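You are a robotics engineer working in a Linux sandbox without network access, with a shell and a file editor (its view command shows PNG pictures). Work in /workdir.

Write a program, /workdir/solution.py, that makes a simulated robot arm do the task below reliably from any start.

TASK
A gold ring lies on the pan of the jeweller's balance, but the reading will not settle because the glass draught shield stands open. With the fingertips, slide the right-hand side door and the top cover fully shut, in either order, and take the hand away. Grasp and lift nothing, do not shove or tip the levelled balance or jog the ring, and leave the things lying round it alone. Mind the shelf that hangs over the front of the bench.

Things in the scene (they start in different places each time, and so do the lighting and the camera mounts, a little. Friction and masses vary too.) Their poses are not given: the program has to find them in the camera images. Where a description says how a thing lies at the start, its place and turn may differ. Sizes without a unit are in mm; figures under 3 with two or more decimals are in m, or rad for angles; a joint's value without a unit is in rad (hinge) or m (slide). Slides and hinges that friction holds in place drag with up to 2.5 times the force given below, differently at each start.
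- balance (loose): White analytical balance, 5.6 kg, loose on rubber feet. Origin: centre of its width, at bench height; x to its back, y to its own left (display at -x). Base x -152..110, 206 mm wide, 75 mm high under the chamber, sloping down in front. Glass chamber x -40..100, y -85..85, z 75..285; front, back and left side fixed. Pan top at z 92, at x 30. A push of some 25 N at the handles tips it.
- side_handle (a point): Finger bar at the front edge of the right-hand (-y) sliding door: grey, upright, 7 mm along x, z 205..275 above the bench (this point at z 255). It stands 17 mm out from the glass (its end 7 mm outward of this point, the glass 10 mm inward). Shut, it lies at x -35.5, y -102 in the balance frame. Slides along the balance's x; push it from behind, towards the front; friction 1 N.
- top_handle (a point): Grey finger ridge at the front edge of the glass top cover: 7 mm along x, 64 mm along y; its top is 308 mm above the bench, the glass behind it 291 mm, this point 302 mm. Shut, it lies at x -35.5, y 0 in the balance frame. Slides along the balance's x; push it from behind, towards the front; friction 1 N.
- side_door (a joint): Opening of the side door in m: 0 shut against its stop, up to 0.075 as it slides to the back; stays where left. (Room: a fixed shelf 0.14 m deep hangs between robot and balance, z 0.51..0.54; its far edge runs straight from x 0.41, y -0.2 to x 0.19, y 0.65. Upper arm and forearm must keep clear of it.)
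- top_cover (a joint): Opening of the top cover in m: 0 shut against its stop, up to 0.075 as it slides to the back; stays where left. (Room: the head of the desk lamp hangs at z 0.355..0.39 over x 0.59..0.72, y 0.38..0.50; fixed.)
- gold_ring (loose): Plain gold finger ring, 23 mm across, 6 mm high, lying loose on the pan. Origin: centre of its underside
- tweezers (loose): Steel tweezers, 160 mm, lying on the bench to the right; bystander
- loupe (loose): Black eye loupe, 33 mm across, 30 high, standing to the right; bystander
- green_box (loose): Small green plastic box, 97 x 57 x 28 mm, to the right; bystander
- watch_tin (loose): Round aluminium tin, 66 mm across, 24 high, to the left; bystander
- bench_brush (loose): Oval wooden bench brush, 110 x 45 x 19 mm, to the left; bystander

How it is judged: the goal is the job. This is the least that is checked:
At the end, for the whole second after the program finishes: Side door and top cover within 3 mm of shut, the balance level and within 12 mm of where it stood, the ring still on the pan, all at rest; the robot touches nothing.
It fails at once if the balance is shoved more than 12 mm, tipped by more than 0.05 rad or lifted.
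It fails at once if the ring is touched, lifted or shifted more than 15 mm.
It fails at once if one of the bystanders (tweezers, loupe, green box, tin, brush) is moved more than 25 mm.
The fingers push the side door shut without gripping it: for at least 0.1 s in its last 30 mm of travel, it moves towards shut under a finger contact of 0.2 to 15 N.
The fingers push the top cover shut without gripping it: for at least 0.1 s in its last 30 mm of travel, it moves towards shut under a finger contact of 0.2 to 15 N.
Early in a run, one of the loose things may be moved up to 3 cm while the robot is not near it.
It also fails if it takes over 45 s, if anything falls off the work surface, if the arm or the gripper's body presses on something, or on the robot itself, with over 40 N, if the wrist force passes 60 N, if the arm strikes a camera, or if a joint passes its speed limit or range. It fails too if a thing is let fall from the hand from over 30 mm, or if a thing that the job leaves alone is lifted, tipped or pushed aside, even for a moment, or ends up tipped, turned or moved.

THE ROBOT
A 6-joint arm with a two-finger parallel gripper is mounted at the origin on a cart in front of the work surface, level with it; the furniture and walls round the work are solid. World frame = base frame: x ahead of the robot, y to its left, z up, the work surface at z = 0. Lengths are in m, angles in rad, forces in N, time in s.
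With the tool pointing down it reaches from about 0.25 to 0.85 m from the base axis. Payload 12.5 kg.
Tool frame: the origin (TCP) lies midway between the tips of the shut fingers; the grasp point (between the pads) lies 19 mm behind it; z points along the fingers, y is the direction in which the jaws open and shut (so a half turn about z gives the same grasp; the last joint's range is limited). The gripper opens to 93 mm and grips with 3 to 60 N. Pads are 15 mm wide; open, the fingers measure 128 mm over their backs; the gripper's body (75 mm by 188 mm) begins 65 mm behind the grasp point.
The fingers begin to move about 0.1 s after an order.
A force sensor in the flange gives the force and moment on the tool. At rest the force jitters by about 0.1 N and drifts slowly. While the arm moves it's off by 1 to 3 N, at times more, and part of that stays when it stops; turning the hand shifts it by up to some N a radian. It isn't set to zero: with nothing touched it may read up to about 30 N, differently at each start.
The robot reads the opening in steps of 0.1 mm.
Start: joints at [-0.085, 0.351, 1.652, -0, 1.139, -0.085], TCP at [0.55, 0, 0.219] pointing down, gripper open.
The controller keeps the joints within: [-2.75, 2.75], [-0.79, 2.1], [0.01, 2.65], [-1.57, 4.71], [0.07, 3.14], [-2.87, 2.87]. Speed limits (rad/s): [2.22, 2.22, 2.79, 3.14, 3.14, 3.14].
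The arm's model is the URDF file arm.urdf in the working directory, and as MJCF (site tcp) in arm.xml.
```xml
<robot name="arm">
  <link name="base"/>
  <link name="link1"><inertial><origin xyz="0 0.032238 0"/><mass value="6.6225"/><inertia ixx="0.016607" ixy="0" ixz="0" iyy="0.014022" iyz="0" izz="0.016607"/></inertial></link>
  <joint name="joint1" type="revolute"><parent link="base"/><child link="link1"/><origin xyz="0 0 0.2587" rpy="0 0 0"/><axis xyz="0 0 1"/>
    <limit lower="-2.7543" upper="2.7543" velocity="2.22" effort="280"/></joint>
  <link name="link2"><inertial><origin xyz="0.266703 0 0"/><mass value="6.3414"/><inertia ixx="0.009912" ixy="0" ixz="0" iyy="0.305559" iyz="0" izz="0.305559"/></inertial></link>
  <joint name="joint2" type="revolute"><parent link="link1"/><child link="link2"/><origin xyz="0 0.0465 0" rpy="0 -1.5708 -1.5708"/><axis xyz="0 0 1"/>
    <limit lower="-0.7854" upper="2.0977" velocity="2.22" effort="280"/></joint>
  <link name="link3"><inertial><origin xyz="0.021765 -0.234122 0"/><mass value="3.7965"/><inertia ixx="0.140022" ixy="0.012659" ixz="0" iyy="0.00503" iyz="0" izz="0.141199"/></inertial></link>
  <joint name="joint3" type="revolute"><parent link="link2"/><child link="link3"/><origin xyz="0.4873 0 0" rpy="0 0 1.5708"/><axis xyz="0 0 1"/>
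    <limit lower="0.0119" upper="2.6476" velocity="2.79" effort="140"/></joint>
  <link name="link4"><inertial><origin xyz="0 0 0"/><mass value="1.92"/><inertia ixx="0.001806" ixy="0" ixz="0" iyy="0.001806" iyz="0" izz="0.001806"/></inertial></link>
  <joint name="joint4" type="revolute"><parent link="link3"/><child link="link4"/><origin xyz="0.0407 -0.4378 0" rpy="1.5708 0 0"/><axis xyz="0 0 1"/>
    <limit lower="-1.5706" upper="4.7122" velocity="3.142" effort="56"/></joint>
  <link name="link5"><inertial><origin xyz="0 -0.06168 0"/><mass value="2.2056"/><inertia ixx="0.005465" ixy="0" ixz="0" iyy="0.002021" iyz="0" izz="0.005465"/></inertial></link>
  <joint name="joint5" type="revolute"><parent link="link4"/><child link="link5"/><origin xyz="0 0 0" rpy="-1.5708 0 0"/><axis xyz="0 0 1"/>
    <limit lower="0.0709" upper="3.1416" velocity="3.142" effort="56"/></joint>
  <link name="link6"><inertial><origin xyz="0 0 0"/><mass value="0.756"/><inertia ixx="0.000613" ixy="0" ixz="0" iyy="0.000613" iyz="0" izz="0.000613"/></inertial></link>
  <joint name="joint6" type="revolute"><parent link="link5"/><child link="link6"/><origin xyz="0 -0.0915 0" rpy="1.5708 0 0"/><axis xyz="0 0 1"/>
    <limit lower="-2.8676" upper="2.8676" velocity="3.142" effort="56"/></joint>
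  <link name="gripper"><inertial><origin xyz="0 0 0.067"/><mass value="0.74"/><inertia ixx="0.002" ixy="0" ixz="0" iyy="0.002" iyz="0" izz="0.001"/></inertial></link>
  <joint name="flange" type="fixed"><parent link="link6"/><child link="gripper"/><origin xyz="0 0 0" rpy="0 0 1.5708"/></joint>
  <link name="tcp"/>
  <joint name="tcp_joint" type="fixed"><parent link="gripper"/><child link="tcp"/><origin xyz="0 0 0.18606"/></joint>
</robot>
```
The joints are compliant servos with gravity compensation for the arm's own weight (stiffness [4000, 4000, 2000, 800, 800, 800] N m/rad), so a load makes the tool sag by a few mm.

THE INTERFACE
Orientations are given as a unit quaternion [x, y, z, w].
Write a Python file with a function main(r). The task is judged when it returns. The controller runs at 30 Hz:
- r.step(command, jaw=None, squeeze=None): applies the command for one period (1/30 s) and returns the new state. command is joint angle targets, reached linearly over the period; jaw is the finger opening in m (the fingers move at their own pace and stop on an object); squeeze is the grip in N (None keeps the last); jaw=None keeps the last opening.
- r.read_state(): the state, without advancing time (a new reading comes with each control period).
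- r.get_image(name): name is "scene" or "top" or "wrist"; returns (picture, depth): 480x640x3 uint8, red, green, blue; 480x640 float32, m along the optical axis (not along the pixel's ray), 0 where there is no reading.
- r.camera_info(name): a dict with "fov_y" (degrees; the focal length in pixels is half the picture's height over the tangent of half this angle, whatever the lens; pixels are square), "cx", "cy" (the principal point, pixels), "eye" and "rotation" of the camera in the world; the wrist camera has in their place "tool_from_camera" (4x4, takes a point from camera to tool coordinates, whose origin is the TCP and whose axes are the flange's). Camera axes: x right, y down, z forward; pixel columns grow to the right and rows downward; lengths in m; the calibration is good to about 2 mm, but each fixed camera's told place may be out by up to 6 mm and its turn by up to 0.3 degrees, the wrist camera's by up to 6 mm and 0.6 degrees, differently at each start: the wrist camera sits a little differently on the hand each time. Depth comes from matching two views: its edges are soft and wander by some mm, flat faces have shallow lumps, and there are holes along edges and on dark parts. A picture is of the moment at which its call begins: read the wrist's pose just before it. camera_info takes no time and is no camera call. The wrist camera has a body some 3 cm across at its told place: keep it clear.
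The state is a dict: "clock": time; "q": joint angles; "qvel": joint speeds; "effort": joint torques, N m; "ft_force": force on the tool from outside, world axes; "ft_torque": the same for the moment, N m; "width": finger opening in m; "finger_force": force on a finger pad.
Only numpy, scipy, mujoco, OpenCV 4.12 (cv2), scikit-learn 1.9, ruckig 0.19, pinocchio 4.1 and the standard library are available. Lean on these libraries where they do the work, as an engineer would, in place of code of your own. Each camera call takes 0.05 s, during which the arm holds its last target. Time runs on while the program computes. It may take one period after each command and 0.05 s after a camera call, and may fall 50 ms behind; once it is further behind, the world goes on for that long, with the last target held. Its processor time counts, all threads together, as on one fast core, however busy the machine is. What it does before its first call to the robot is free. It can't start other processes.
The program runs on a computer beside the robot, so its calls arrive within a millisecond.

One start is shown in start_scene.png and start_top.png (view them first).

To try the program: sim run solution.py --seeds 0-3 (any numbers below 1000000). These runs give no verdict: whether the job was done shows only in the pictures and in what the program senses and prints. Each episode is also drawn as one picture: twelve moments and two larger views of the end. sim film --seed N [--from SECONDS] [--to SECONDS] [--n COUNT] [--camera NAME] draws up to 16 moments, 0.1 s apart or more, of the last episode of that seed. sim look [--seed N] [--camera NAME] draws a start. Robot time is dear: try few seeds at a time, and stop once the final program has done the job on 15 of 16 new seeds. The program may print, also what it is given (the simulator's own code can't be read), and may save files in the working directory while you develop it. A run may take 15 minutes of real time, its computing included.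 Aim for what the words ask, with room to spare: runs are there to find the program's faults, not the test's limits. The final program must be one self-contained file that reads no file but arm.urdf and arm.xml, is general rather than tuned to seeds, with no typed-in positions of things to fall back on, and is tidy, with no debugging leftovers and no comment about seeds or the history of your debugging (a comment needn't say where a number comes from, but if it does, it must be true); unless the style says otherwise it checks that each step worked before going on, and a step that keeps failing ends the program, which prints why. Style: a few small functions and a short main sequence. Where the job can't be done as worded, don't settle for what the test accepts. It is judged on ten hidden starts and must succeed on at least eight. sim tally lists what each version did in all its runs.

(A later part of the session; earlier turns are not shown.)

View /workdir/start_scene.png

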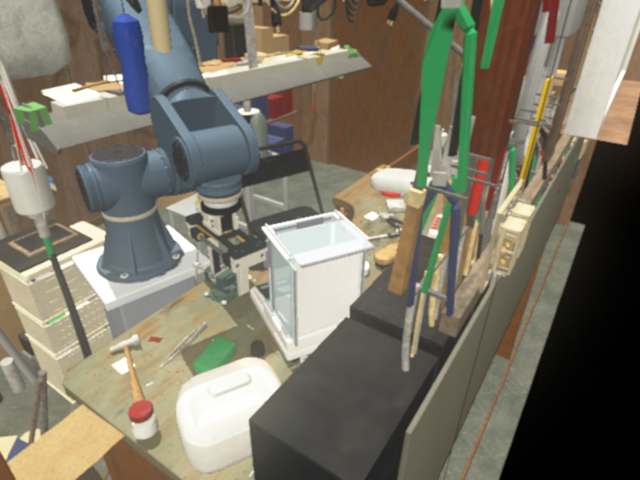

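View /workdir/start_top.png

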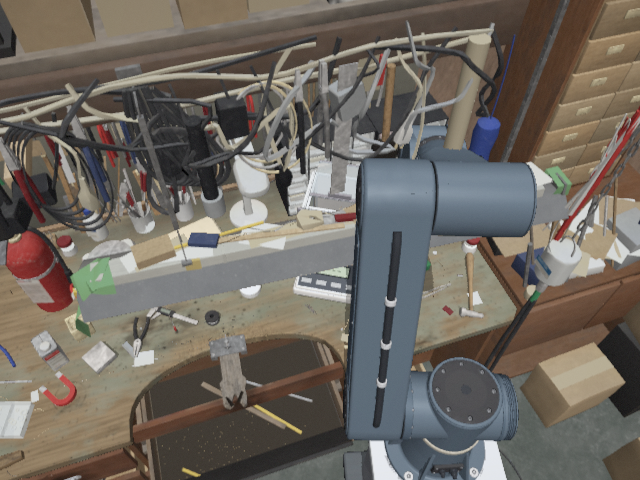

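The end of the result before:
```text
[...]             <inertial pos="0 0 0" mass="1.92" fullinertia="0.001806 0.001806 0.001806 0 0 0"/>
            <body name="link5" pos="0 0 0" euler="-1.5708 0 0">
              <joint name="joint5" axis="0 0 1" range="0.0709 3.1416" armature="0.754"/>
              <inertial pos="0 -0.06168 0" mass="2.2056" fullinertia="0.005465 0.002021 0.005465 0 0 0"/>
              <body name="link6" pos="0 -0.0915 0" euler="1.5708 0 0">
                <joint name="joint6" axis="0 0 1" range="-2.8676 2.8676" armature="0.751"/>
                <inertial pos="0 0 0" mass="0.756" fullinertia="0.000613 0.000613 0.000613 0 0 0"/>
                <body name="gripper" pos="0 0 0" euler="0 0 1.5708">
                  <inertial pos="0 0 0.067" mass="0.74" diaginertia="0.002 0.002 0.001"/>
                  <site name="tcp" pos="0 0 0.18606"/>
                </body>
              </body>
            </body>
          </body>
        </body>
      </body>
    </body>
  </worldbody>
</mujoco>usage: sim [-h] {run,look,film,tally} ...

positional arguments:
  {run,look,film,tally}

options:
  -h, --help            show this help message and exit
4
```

```bash
cd /workdir; sim run --help; sim look --help; sim film --help; for s in 0 1 2; do sim look --seed $s; done; sim look --seed 0 --camera wrist; ls pics
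```

```text
usage: sim run [-h] [--seeds SEEDS] [--film] program

positional arguments:
  program

options:
  -h, --help     show this help message and exit
  --seeds SEEDS
  --film
usage: sim look [-h] [--seed SEED] [--camera CAMERA]

options:
  -h, --help       show this help message and exit
  --seed SEED
  --camera CAMERA
usage: sim film [-h] [--seed SEED] [--from START] [--to STOP] [--n N]
                [--camera CAMERA]

options:
  -h, --help       show this help message and exit
  --seed SEED
  --from START
  --to STOP
  --n N
  --camera CAMERA
picture: /workdir/pics/look_1.png
picture: /workdir/pics/look_2.png
picture: /workdir/pics/look_3.png
picture: /workdir/pics/look_4.png
look_1.png
look_2.png
look_3.png
look_4.png
```

View /workdir/pics/look_1.png

View /workdir/pics/look_2.png

View /workdir/pics/look_3.png

View /workdir/pics/look_4.png

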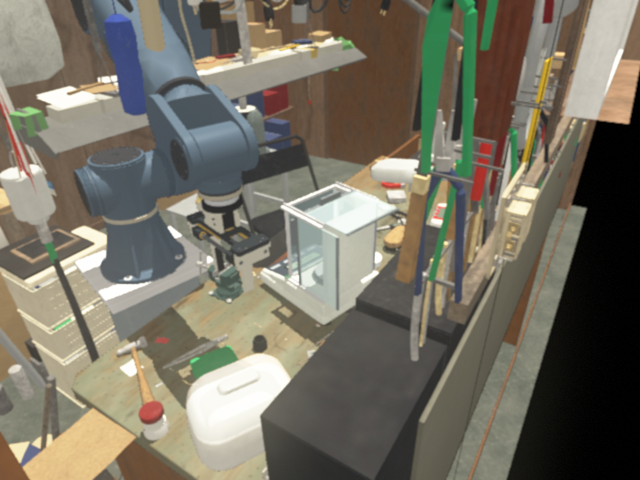

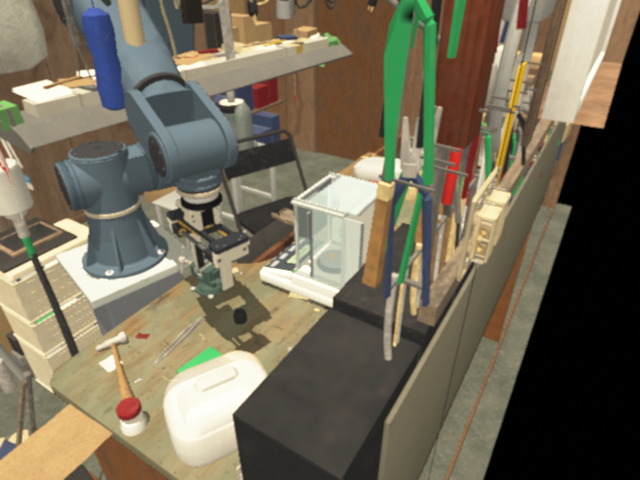

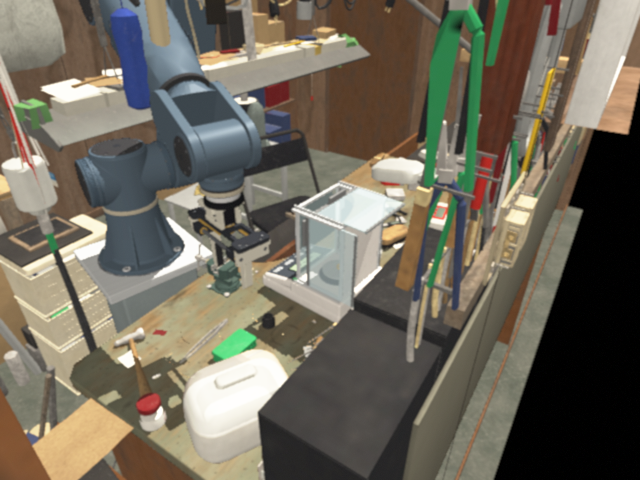

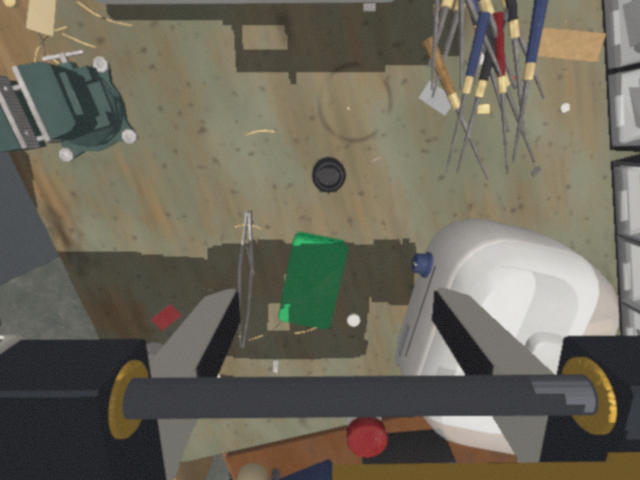

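```bash
cd /workdir; mkdir -p dev; cat > dev/dump.py <<'E'
import numpy as np, pickle, time, os
def main(r):
    d={'state':r.read_state()}
    for n in ['scene','top','wrist']:
        d[n]=(r.get_image(n), r.camera_info(n))
        print(n, d[n][1])
    print(d['state'])
    k=0
    while os.path.exists(f'/workdir/dev/d{k}.pkl'): k+=1
    pickle.dump(d,open(f'/workdir/dev/d{int(abs(d["scene"][1]["eye"][0])*1e6)}.pkl','wb'))
E
sim run dev/dump.py --seeds 0-3; ls dev pics; python -c "import matplotlib; print(matplotlib.__version__)"
```

```text
seed 0: ran (1.45 s)
  peaks (forces smoothed over 0.04 s; joint_speed as a share of its limit): {'wrist_N': 0.03, 'joint_speed': 0.0}
  printed:
    scene {'fov_y': 55.94235892228509, 'cx': 318.9639392816087, 'cy': 237.22688463413894, 'eye': array([ 1.22772482, -0.36738963,  0.77265062]), 'rotation': array([ 0.79831036,  0.34556202, -0.20722839, -0.44759786])}
    top {'fov_y': 50.064813742609005, 'cx': 312.3696446225897, 'cy': 235.89674523424566, 'eye': array([-0.37586881,  0.33461835,  1.33014885]), 'rotation': array([-0.65757531,  0.67721818, -0.23822877,  0.22851104])}
    wrist {'fov_y': 65.46165696560581, 'cx': 320.93601439024803, 'cy': 239.88685316836748, 'tool_from_camera': array([[ 9.97193726e-04, -9.60923002e-01, -2.76813997e-01,
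             7.64900767e-02],
           [ 9.99999501e-01,  9.43566971e-04,  3.26927191e-04,
            -6.01564566e-03],
           [-5.29593132e-05, -2.76814185e-01,  9.60923464e-01,
            -1.66282641e-01],
           [ 0.00000000e+00,  0.00000000e+00,  0.00000000e+00,
             1.00000000e+00]])}
    {'clock': 0.0, 'q': array([-8.46282676e-02,  3.51218881e-01,  1.65247475e+00,  5.93241960e-06,
            1.13909784e+00, -8.46733744e-02]), 'qvel': array([ 0.00011816, -0.00031944, -0.00044539, -0.0001389 , -0.00080858,
           -0.0001317 ]), 'effort': array([ 2.17188952e-02, -4.96659748e+01, -2.85189252e+01,  4.37585559e-02,
            2.10154197e-02,  9.77810173e-03]), 'ft_force': array([ 3.05471511,  5.35867862, -8.94309465]), 'ft_torque': array([ 0.15891957, -0.1881393 , -0.05772786]), 'finger_force': 0.0, 'width': 0.092928}
seed 1: ran (1.45 s)
  peaks (forces smoothed over 0.04 s; joint_speed as a share of its limit): {'wrist_N': 0.03, 'joint_speed': 0.0}
  printed:
    scene {'fov_y': 55.94235892228509, 'cx': 318.9639392816087, 'cy': 237.22688463413894, 'eye': array([ 1.24389592, -0.34900479,  0.77531976]), 'rotation': array([ 0.8015885 ,  0.34988287, -0.19303776, -0.4447182 ])}
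    top {'fov_y': 50.064813742609005, 'cx': 312.3696446225897, 'cy': 235.89674523424566, 'eye': array([-0.37609258,  0.32392776,  1.32566509]), 'rotation': array([-0.64689581,  0.69155972, -0.22914803,  0.22530458])}
    wrist {'fov_y': 65.46165696560581, 'cx': 320.93601439024803, 'cy': 239.88685316836748, 'tool_from_camera': array([[ 9.97193726e-04, -9.60923002e-01, -2.76813997e-01,
             7.64900560e-02],
           [ 9.99999501e-01,  9.43566971e-04,  3.26927191e-04,
            -6.01435430e-03],
           [-5.29593132e-05, -2.76814185e-01,  9.60923464e-01,
            -1.66286487e-01],
           [ 0.00000000e+00,  0.00000000e+00,  0.00000000e+00,
             1.00000000e+00]])}
    {'clock': 0.0, 'q': array([-8.45939878e-02,  3.51250297e-01,  1.65242694e+00, -2.81893382e-05,
            1.13910753e+00, -8.45827026e-02]), 'qvel': array([-3.22199063e-04, -9.01323838e-06, -3.51473309e-04,  9.96260966e-05,
            4.16802778e-04,  4.23935970e-04]), 'effort': array([ 2.71102230e-02, -4.96985762e+01, -2.85066203e+01,  4.74506938e-02,
            4.84884263e-02,  2.29853803e-02]), 'ft_force': array([ 0.65640952, -5.47397866, -2.31595659]), 'ft_torque': array([-0.05823764,  0.01225058, -0.03408899]), 'finger_force': 0.0, 'width': 0.092928}
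seed 2: ran (1.45 s)
  peaks (forces smoothed over 0.04 s; joint_speed as a share of its limit): {'wrist_N': 0.03, 'joint_speed': 0.0}
  printed:
    scene {'fov_y': 55.94235892228509, 'cx': 318.9639392816087, 'cy': 237.22688463413894, 'eye': array([ 1.22305986, -0.3676896 ,  0.78124278]), 'rotation': array([ 0.79776283,  0.35961716, -0.1936249 , -0.44357566])}
    top {'fov_y': 50.064813742609005, 'cx': 312.3696446225897, 'cy': 235.89674523424566, 'eye': array([-0.38982066,  0.31640319,  1.35453407]), 'rotation': array([-0.6487227 ,  0.68816165, -0.22923743,  0.2303098 ])}
    wrist {'fov_y': 65.46165696560581, 'cx': 320.93601439024803, 'cy': 239.88685316836748, 'tool_from_camera': array([[ 9.97193726e-04, -9.60923002e-01, -2.76813997e-01,
             7.64858540e-02],
           [ 9.99999501e-01,  9.43566971e-04,  3.26927191e-04,
            -6.00952343e-03],
           [-5.29593132e-05, -2.76814185e-01,  9.60923464e-01,
            -1.66292594e-01],
           [ 0.00000000e+00,  0.00000000e+00,  0.00000000e+00,
             1.00000000e+00]])}
    {'clock': 0.0, 'q': array([-8.45478474e-02,  3.51251470e-01,  1.65244899e+00,  2.73573774e-06,
            1.13907023e+00, -8.45552010e-02]), 'qvel': array([-0.00040161, -0.0004066 ,  0.00059726,  0.00035589,  0.00010825,
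           -0.00059994]), 'effort': array([ 2.18082081e-02, -4.97204911e+01, -2.85198967e+01,  4.32629322e-02,
            2.32713221e-02, -1.80752089e-02]), 'ft_force': array([-0.23297494, -1.78550778, -7.77196325]), 'ft_torque': array([ 0.02622431,  0.11764046, -0.0268417 ]), 'finger_force': 0.0, 'width': 0.092928}
seed 3: ran (1.45 s)
  peaks (forces smoothed over 0.04 s; joint_speed as a share of its limit): {'wrist_N': 0.03, 'joint_speed': 0.0}
  printed:
    scene {'fov_y': 55.94235892228509, 'cx': 318.9639392816087, 'cy': 237.22688463413894, 'eye': array([ 1.23261284, -0.35601347,  0.78550679]), 'rotation': array([ 0.79432012,  0.36058164, -0.19197826, -0.44964517])}
    top {'fov_y': 50.064813742609005, 'cx': 312.3696446225897, 'cy': 235.89674523424566, 'eye': array([-0.37457035,  0.31597707,  1.34945097]), 'rotation': array([-0.65830139,  0.68012098, -0.23010226,  0.22611429])}
    wrist {'fov_y': 65.46165696560581, 'cx': 320.93601439024803, 'cy': 239.88685316836748, 'tool_from_camera': array([[ 9.97193726e-04, -9.60923002e-01, -2.76813997e-01,
             7.64881905e-02],
           [ 9.99999501e-01,  9.43566971e-04,  3.26927191e-04,
            -6.01368942e-03],
           [-5.29593132e-05, -2.76814185e-01,  9.60923464e-01,
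            -1.66284848e-01],
           [ 0.00000000e+00,  0.00000000e+00,  0.00000000e+00,
             1.00000000e+00]])}
    {'clock': 0.0, 'q': array([-8.45810946e-02,  3.51245302e-01,  1.65241475e+00, -1.15991608e-06,
            1.13915366e+00, -8.46007650e-02]), 'qvel': array([-0.00050648,  0.0001969 ,  0.000262  ,  0.00048265, -0.00040341,
           -0.0004504 ]), 'effort': array([ 9.99876768e-04, -4.97573105e+01, -2.85254977e+01,  7.11552007e-02,
            3.50032445e-02, -3.73185187e-03]), 'ft_force': array([2.64041651, 0.2361364 , 0.72854533]), 'ft_torque': array([ 0.00353857, -0.03416671, -0.01683013]), 'finger_force': 0.0, 'width': 0.092928}
4 run
dev:
d1223059.pkl
d1227724.pkl
d1232612.pkl
d1243895.pkl
dump.py

pics:
look_1.png
look_2.png
look_3.png
look_4.png
Traceback (most recent call last):
  File "<string>", line 1, in <module>
    import matplotlib; print(matplotlib.__version__)
    ^^^^^^^^^^^^^^^^^
ModuleNotFoundError: No module named 'matplotlib'
```

```bash
cd /workdir; cat > dev/u.py <<'E'
import numpy as np, pickle, cv2, mujoco
from scipy.spatial.transform import Rotation as Rot
m=mujoco.MjModel.from_xml_path('/workdir/arm.xml'); dd=mujoco.MjData(m)
def fk(q):
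    dd.qpos[:]=q; mujoco.mj_kinematics(m,dd); T=np.eye(4); T[:3,:3]=dd.site_xmat[0].reshape(3,3); T[:3,3]=dd.site_xpos[0]; return T
def campose(info,q=None):
    if 'eye' in info:
        T=np.eye(4); T[:3,:3]=Rot.from_quat(info['rotation']).as_matrix(); T[:3,3]=info['eye']; return T
    return fk(q)@info['tool_from_camera']
def cloud(depth,info,T):
    f=240/np.tan(np.radians(info['fov_y'])/2)
    v,u=np.mgrid[:480,:640]
    P=np.stack([(u-info['cx'])/f*depth,(v-info['cy'])/f*depth,depth],-1)
    return P@T[:3,:3].T+T[:3,3]
def ortho(P,C,ax,lo,hi,s,order):
    W=int((hi[0]-lo[0])*s);H=int((hi[1]-lo[1])*s)
    im=np.zeros((H,W,3),np.uint8)
    o=np.argsort(order);P=P[o];C=C[o]
    u=((P[:,ax[0]]-lo[0])*s).astype(int);v=H-1-((P[:,ax[1]]-lo[1])*s).astype(int)
    k=(u>=0)&(u<W-1)&(v>=0)&(v<H-1)
    for a in (0,1):
      for b in (0,1): im[v[k]+a,u[k]+b]=C[k]
    for x in np.arange(np.ceil(lo[0]*10)/10,hi[0],.1):
        X=int((x-lo[0])*s);cv2.line(im,(X,0),(X,8),(255,255,255));cv2.putText(im,'%.1f'%x,(X,20),0,.4,(255,255,255))
    for y in np.arange(np.ceil(lo[1]*10)/10,hi[1],.1):
        Y=H-1-int((y-lo[1])*s);cv2.line(im,(0,Y),(8,Y),(255,255,255));cv2.putText(im,'%.1f'%y,(10,Y),0,.4,(255,255,255))
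    return im
def cm(z,lo,hi): return cv2.applyColorMap(np.clip((z-lo)/(hi-lo)*255,0,255).astype(np.uint8).reshape(-1,1),cv2.COLORMAP_TURBO).reshape(z.shape+(3,))
E
cat > dev/v.py <<'E'
from u import *
import glob
ims=[];dep=[]
for f in ['d1227724','d1243895','d1223059','d1232612']:
    d=pickle.load(open(f+'.pkl','rb')); Ps=[]
    for n in ['scene','top','wrist']:
        (c,z),i=d[n]; P=cloud(z,i,campose(i,d['state']['q'])); Ps.append(P[z>0])
        if n=='scene':
            a=cm(P[...,2],0,.4);a[z==0]=0
            dep.append(np.vstack([cv2.resize(x[150:350,230:430],None,fx=2.2,fy=2.2,interpolation=0) for x in (c[...,::-1],a)]))
    P=np.vstack(Ps);P=P[P[:,2]<.48]
    ims.append(ortho(P,cm(P[:,2],0,.48),(0,1),(.2,-.3),(1.0,.6),800,P[:,2]))
print(fk(d['state']['q']))
cv2.imwrite('o.png',np.vstack([np.hstack(ims[:2]),np.hstack(ims[2:])]));cv2.imwrite('o2.png',np.hstack(dep))
E
cd dev; python v.py
```

View /workdir/dev/o.png

View /workdir/dev/o2.png

```text
[[-1.27517608e-05  9.99999254e-01 -1.22106867e-03  5.49641904e-01]
 [ 9.99999995e-01  1.28678949e-05  9.51007603e-05  6.31859174e-05]
 [ 9.51164020e-05 -1.22106746e-03 -9.99999250e-01  2.18095635e-01]
 [ 0.00000000e+00  0.00000000e+00  0.00000000e+00  1.00000000e+00]]
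```

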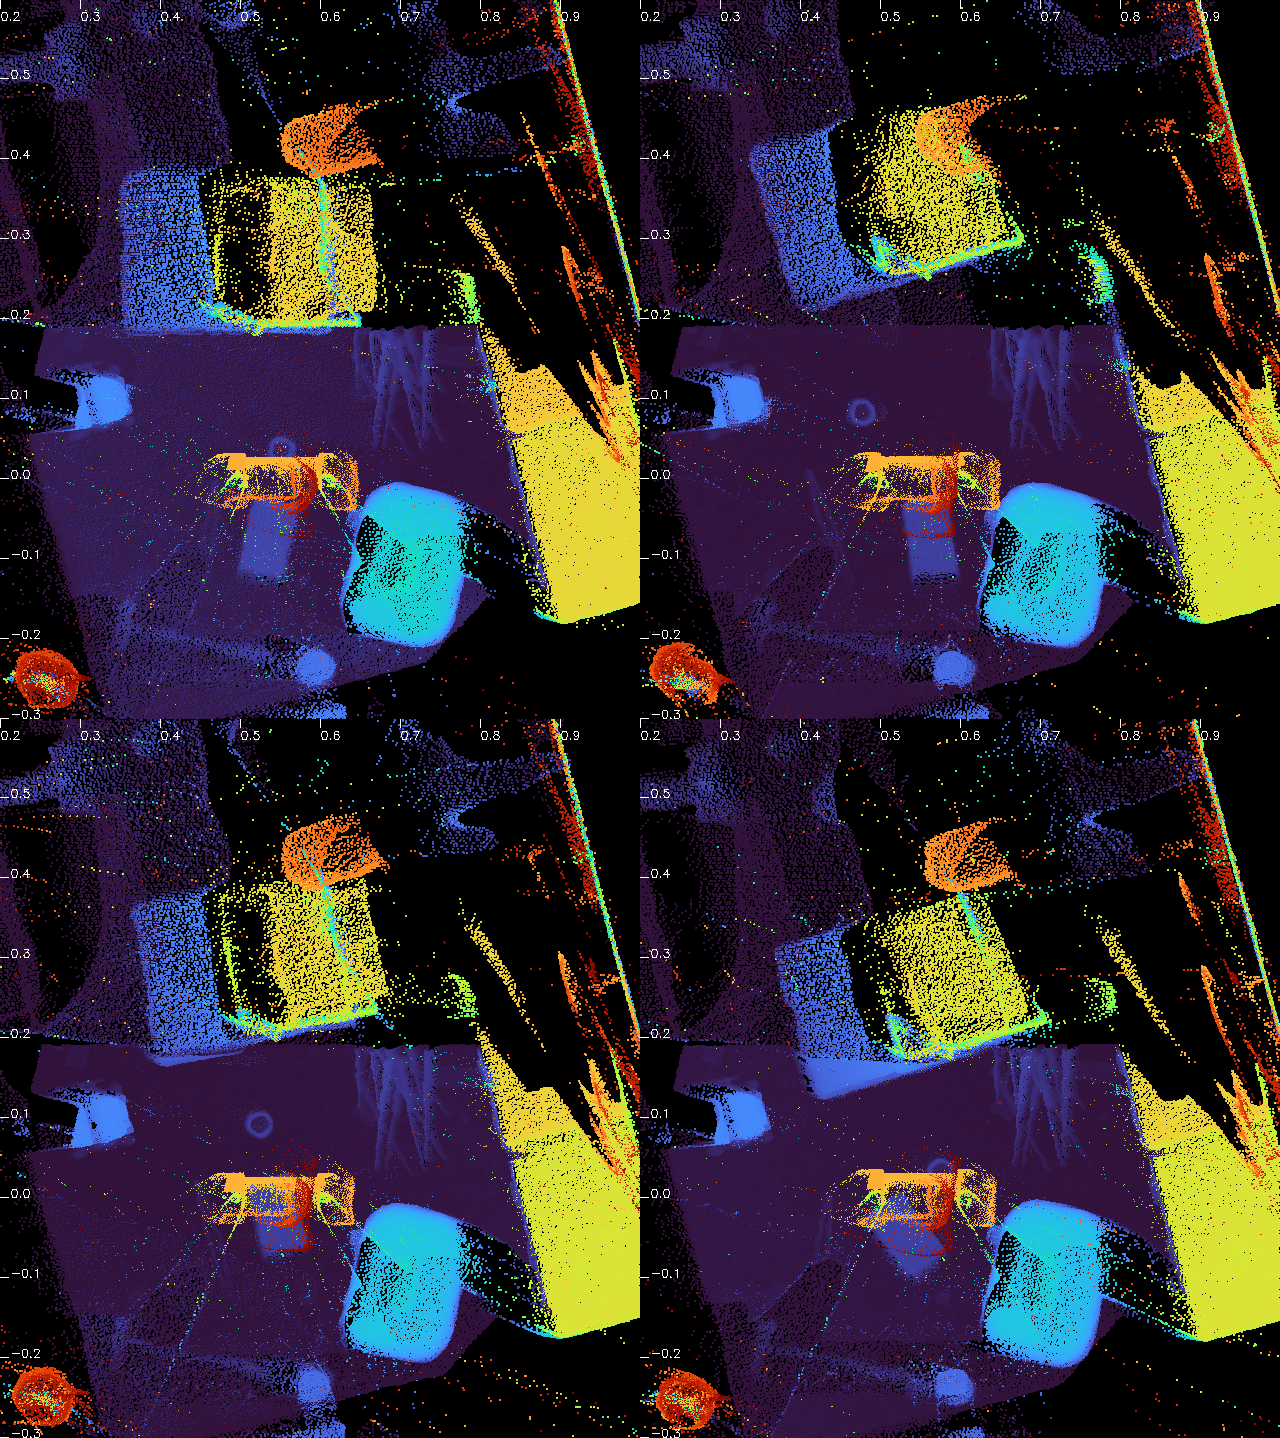

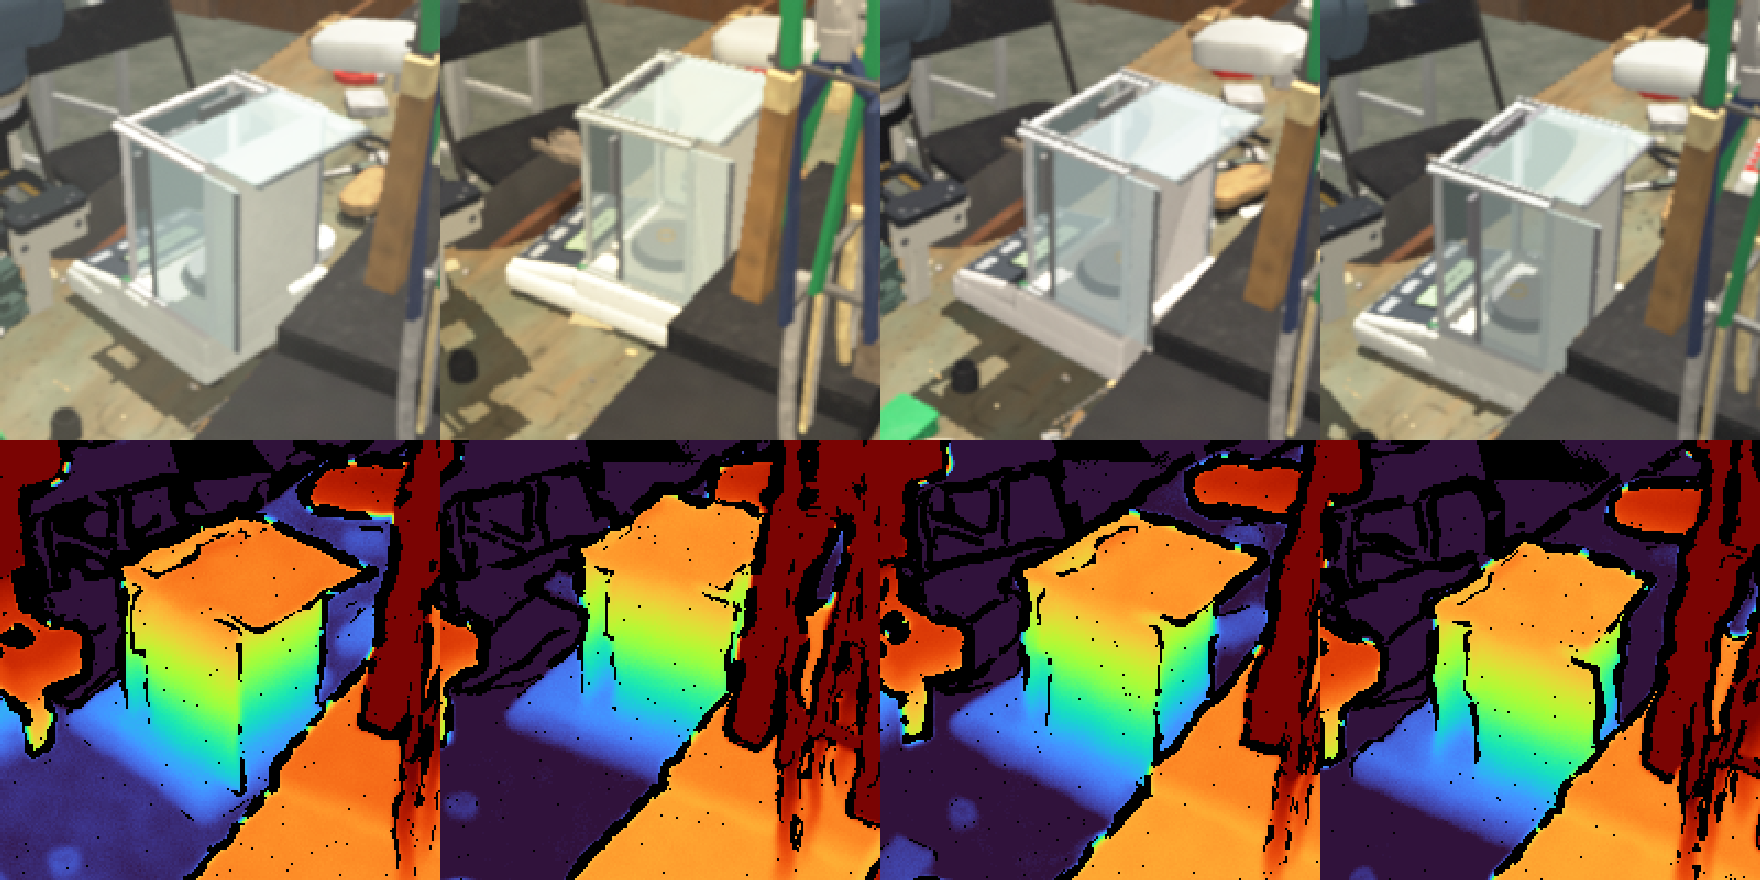

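```bash
cd /workdir/dev; cat > v2.py <<'E'
from u import *
Ps=[];Cs=[]
for f in ['d1227724','d1243895','d1223059','d1232612'][1:3]:
    d=pickle.load(open(f+'.pkl','rb'))
    for n in ['scene','top']:
        (c,z),i=d[n]; P=cloud(z,i,campose(i,d['state']['q']))
        g=cv2.morphologyEx(z,cv2.MORPH_GRADIENT,np.ones((3,3)))
        k=(z>0)&(g<.04); Ps.append(P[k]);Cs.append(c[k][:,::-1])
P=np.vstack(Ps);C=np.vstack(Cs)
q=d['state']['q'];fk(q);print(dd.xpos)
R=Rot.from_euler('z',q[0]).as_matrix();Q=P@R
k=(abs(Q[:,1]-.05)<.25)&(Q[:,2]>.05)&(Q[:,2]<.9)&(Q[:,0]<.75)
a=ortho(Q[k],C[k],(0,2),(-.15,0),(.75,.9),1100,-Q[k,1])
k&=Q[:,2]>.2
b=ortho(Q[k],C[k],(0,1),(-.15,-.3),(.75,.6),1100,Q[k,2])
for i in range(1,8):
    p=dd.xpos[i]@R;print(p)
    cv2.circle(a,(int((p[0]+.15)*1100),int((.9-p[2])*1100)),4,(0,0,255),-1)
    cv2.circle(b,(int((p[0]+.15)*1100),int((.6-p[1])*1100)),4,(0,0,255),-1)
cv2.imwrite('o.png',np.hstack([a[:989],b[:989]]))
R=Rot.from_euler('z',14.5,degrees=True).as_matrix();Q=P@R
k=(Q[:,2]>.3)&(Q[:,2]<1.1)&(Q[:,1]>-.2)&(Q[:,1]<.5)&(Q[:,0]>.1)
a=ortho(Q[k],C[k],(0,2),(.1,.25),(1,1.15),1100,Q[k,1])
k=(Q[:,2]>.45)&(Q[:,2]<1.)
b=ortho(Q[k],cm(Q[k,2],.45,1.),(0,1),(.1,-.35),(1,.55),1100,Q[k,2])
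cv2.imwrite('o2.png',np.hstack([a[:988],b[:988]]))
E
python v2.py
```

View /workdir/dev/o.png

View /workdir/dev/o2.png

```text
[[0.00000000e+00 0.00000000e+00 0.00000000e+00]
 [0.00000000e+00 0.00000000e+00 2.58700000e-01]
 [3.92679266e-03 4.63339001e-02 2.58700000e-01]
 [1.70994809e-01 3.21759737e-02 7.16246851e-01]
 [5.49974724e-01 5.52545814e-05 4.95639025e-01]
 [5.49974724e-01 5.52545814e-05 4.95639025e-01]
 [5.49866975e-01 6.42776043e-05 4.04139089e-01]
 [5.49866975e-01 6.42776043e-05 4.04139089e-01]]
[0.     0.     0.2587]
[-6.59785788e-19  4.65000000e-02  2.58700000e-01]
[0.16766684 0.04650106 0.71624685]
[0.54800553 0.04649886 0.49563902]
[0.54800553 0.04649886 0.49563902]
[0.5478974  0.04649875 0.40413909]
[0.5478974  0.04649875 0.40413909]
```

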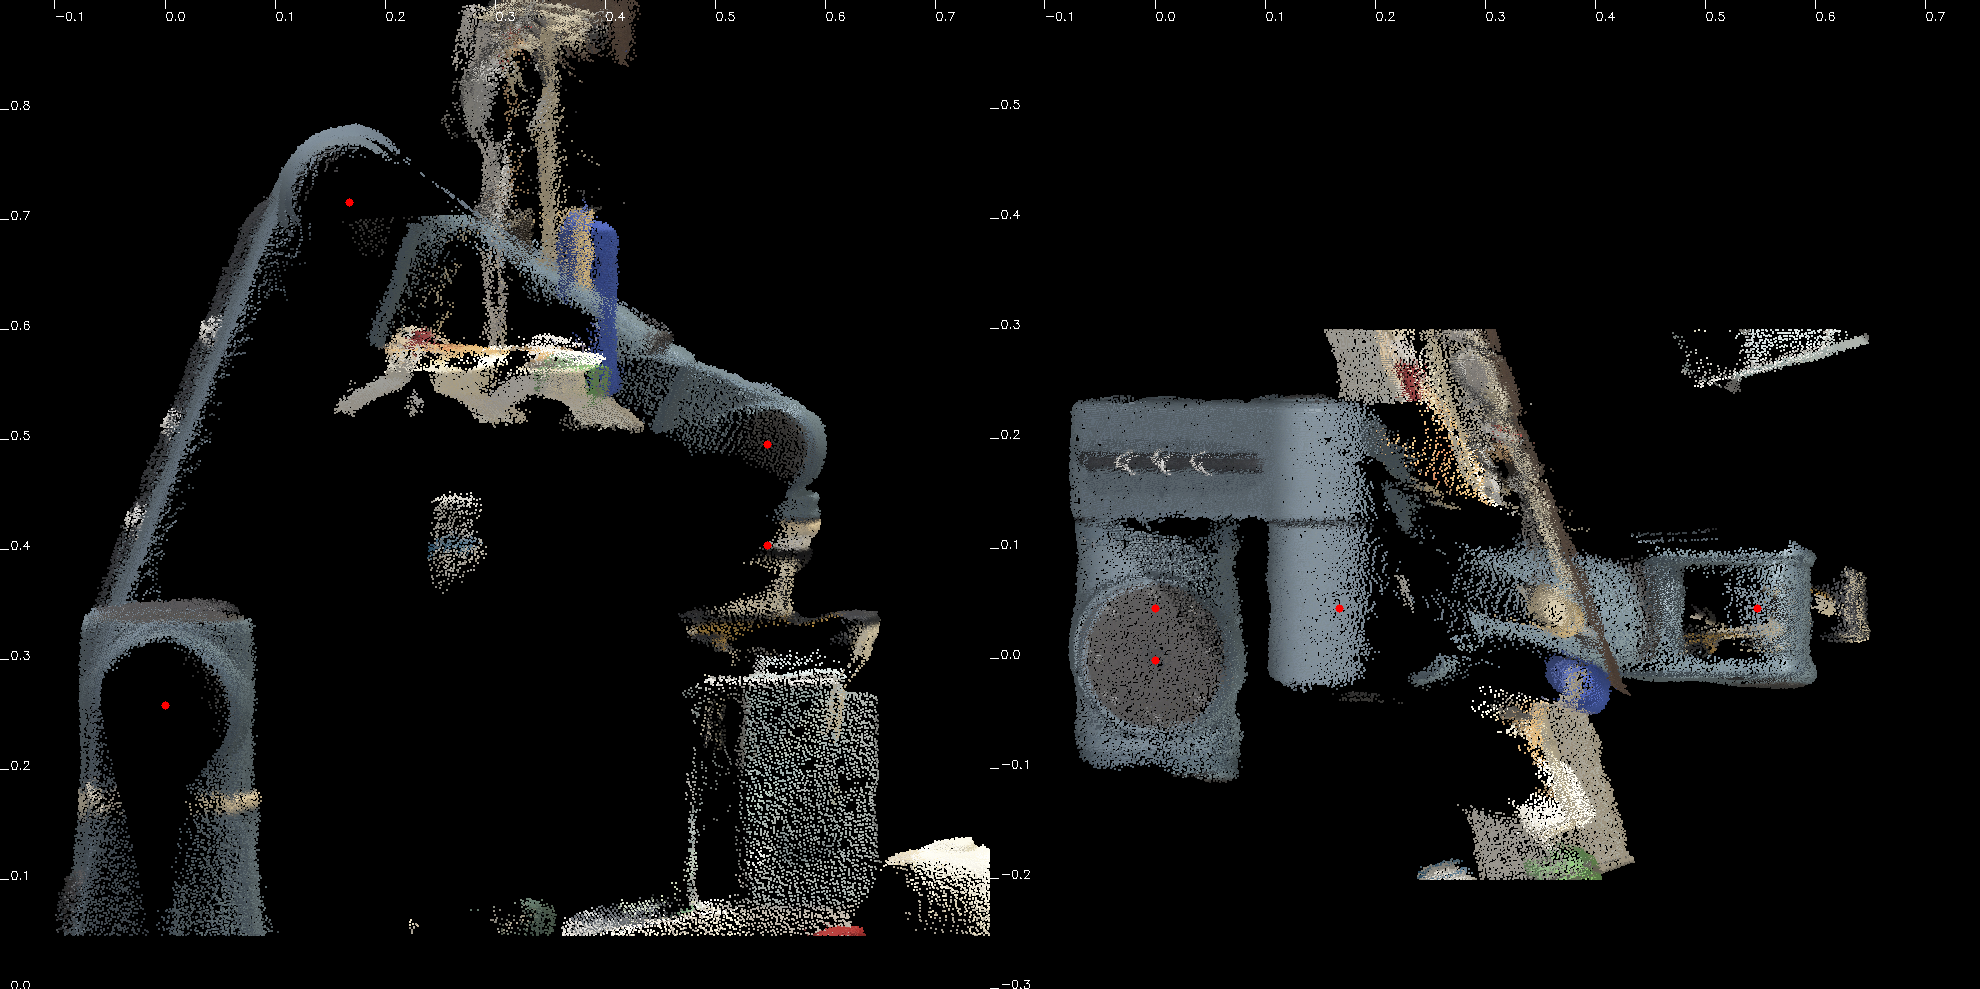

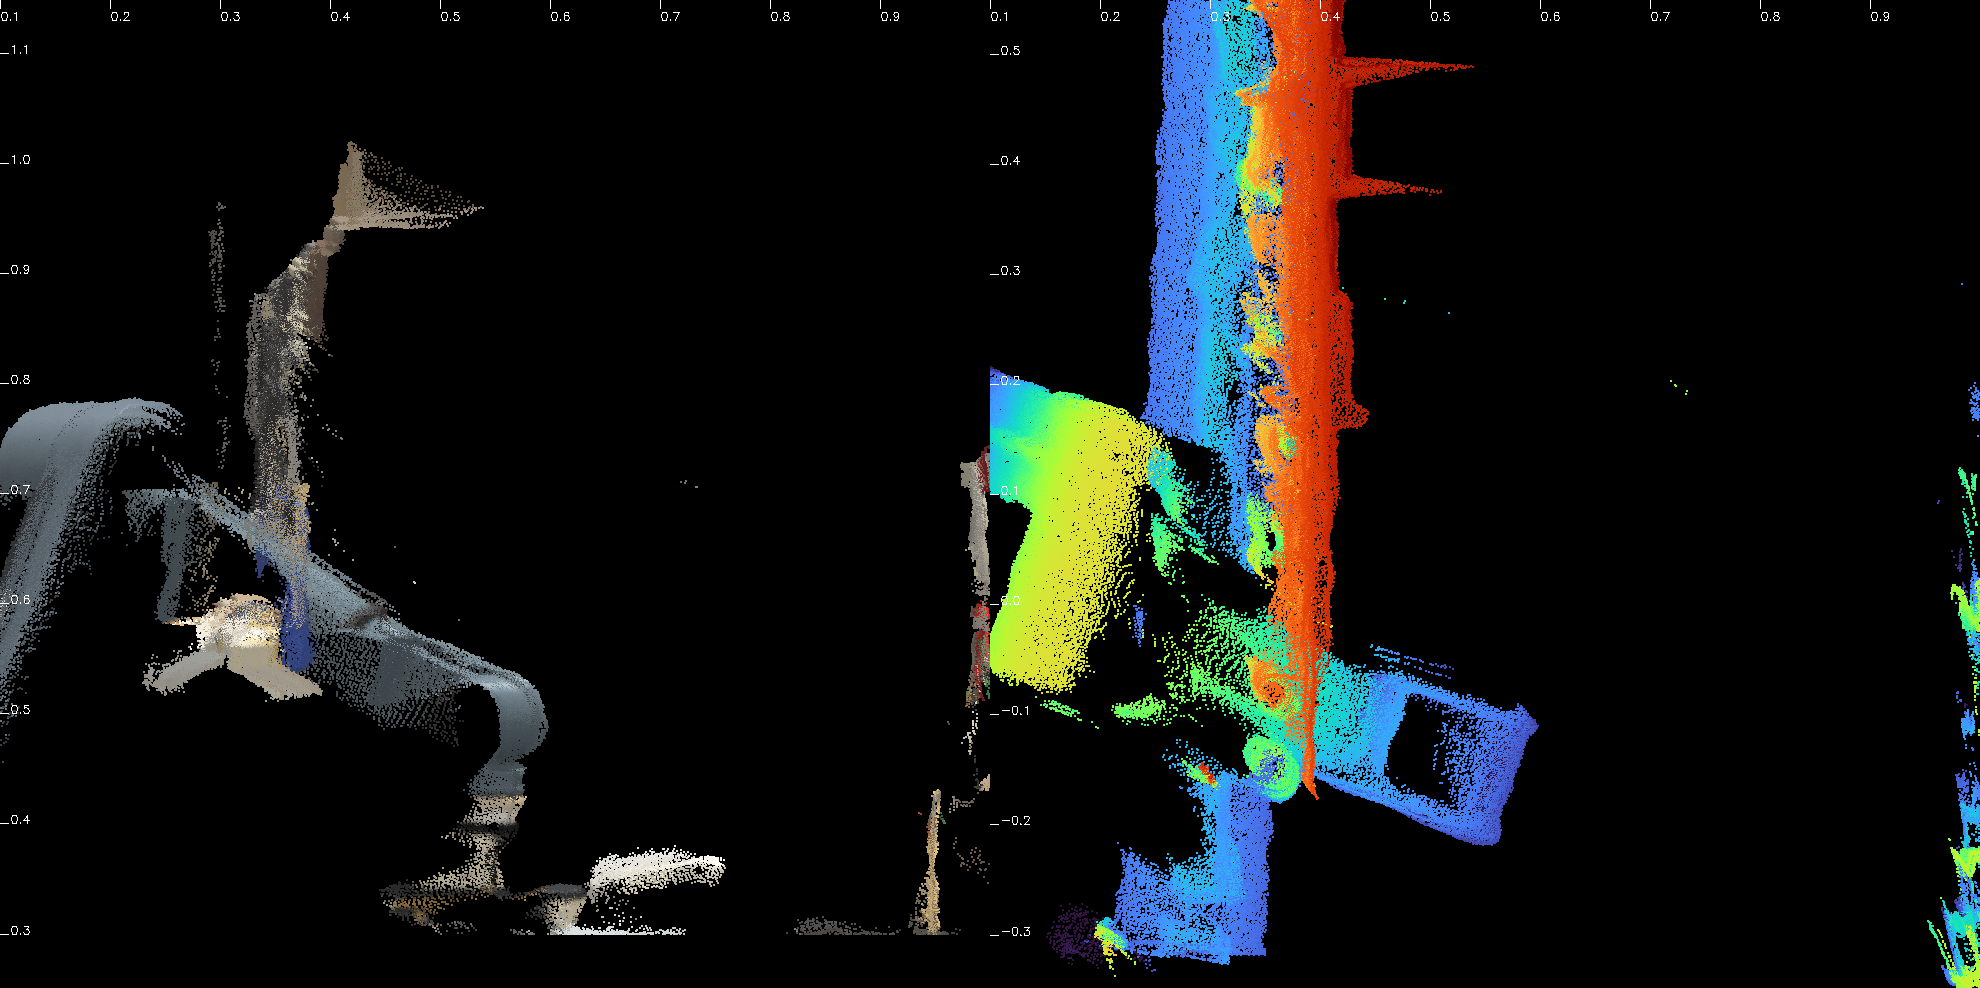

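```bash
cd /workdir/dev; cat > v3.py <<'E'
from u import *
ims=[]
for f in ['d1227724','d1243895','d1223059','d1232612']:
    d=pickle.load(open(f+'.pkl','rb'))
    (c,z),i=d['wrist']; P=cloud(z,i,i['tool_from_camera'])
    k=(z>0)&(P[...,2]<.02);P=P[k];C=cm(P[:,0],-.04,.04)
    a=ortho(P,C,(1,2),(-.1,-.14),(.1,.02),3000,P[:,0])
    b=ortho(P,cm(P[:,1],-.1,.1),(0,2),(-.05,-.14),(.05,.02),3000,P[:,1])
    ims.append(np.hstack([a,b]))
cv2.imwrite('o.png',np.vstack([np.hstack(ims[:2]),np.hstack(ims[2:])]))
E
python v3.py; cd ..; for s in $(seq 4 19); do sim look --seed $s >/dev/null; done; python -c "
import cv2,numpy as np
I=[cv2.imread(f'pics/look_{i}.png')[130:380,170:470] for i in range(5,21)]
cv2.imwrite('dev/o2.png',cv2.resize(np.vstack([np.hstack(I[i:i+4]) for i in range(0,16,4)]),None,fx=1.4,fy=1.4))"
```

View /workdir/dev/o.png

View /workdir/dev/o2.png

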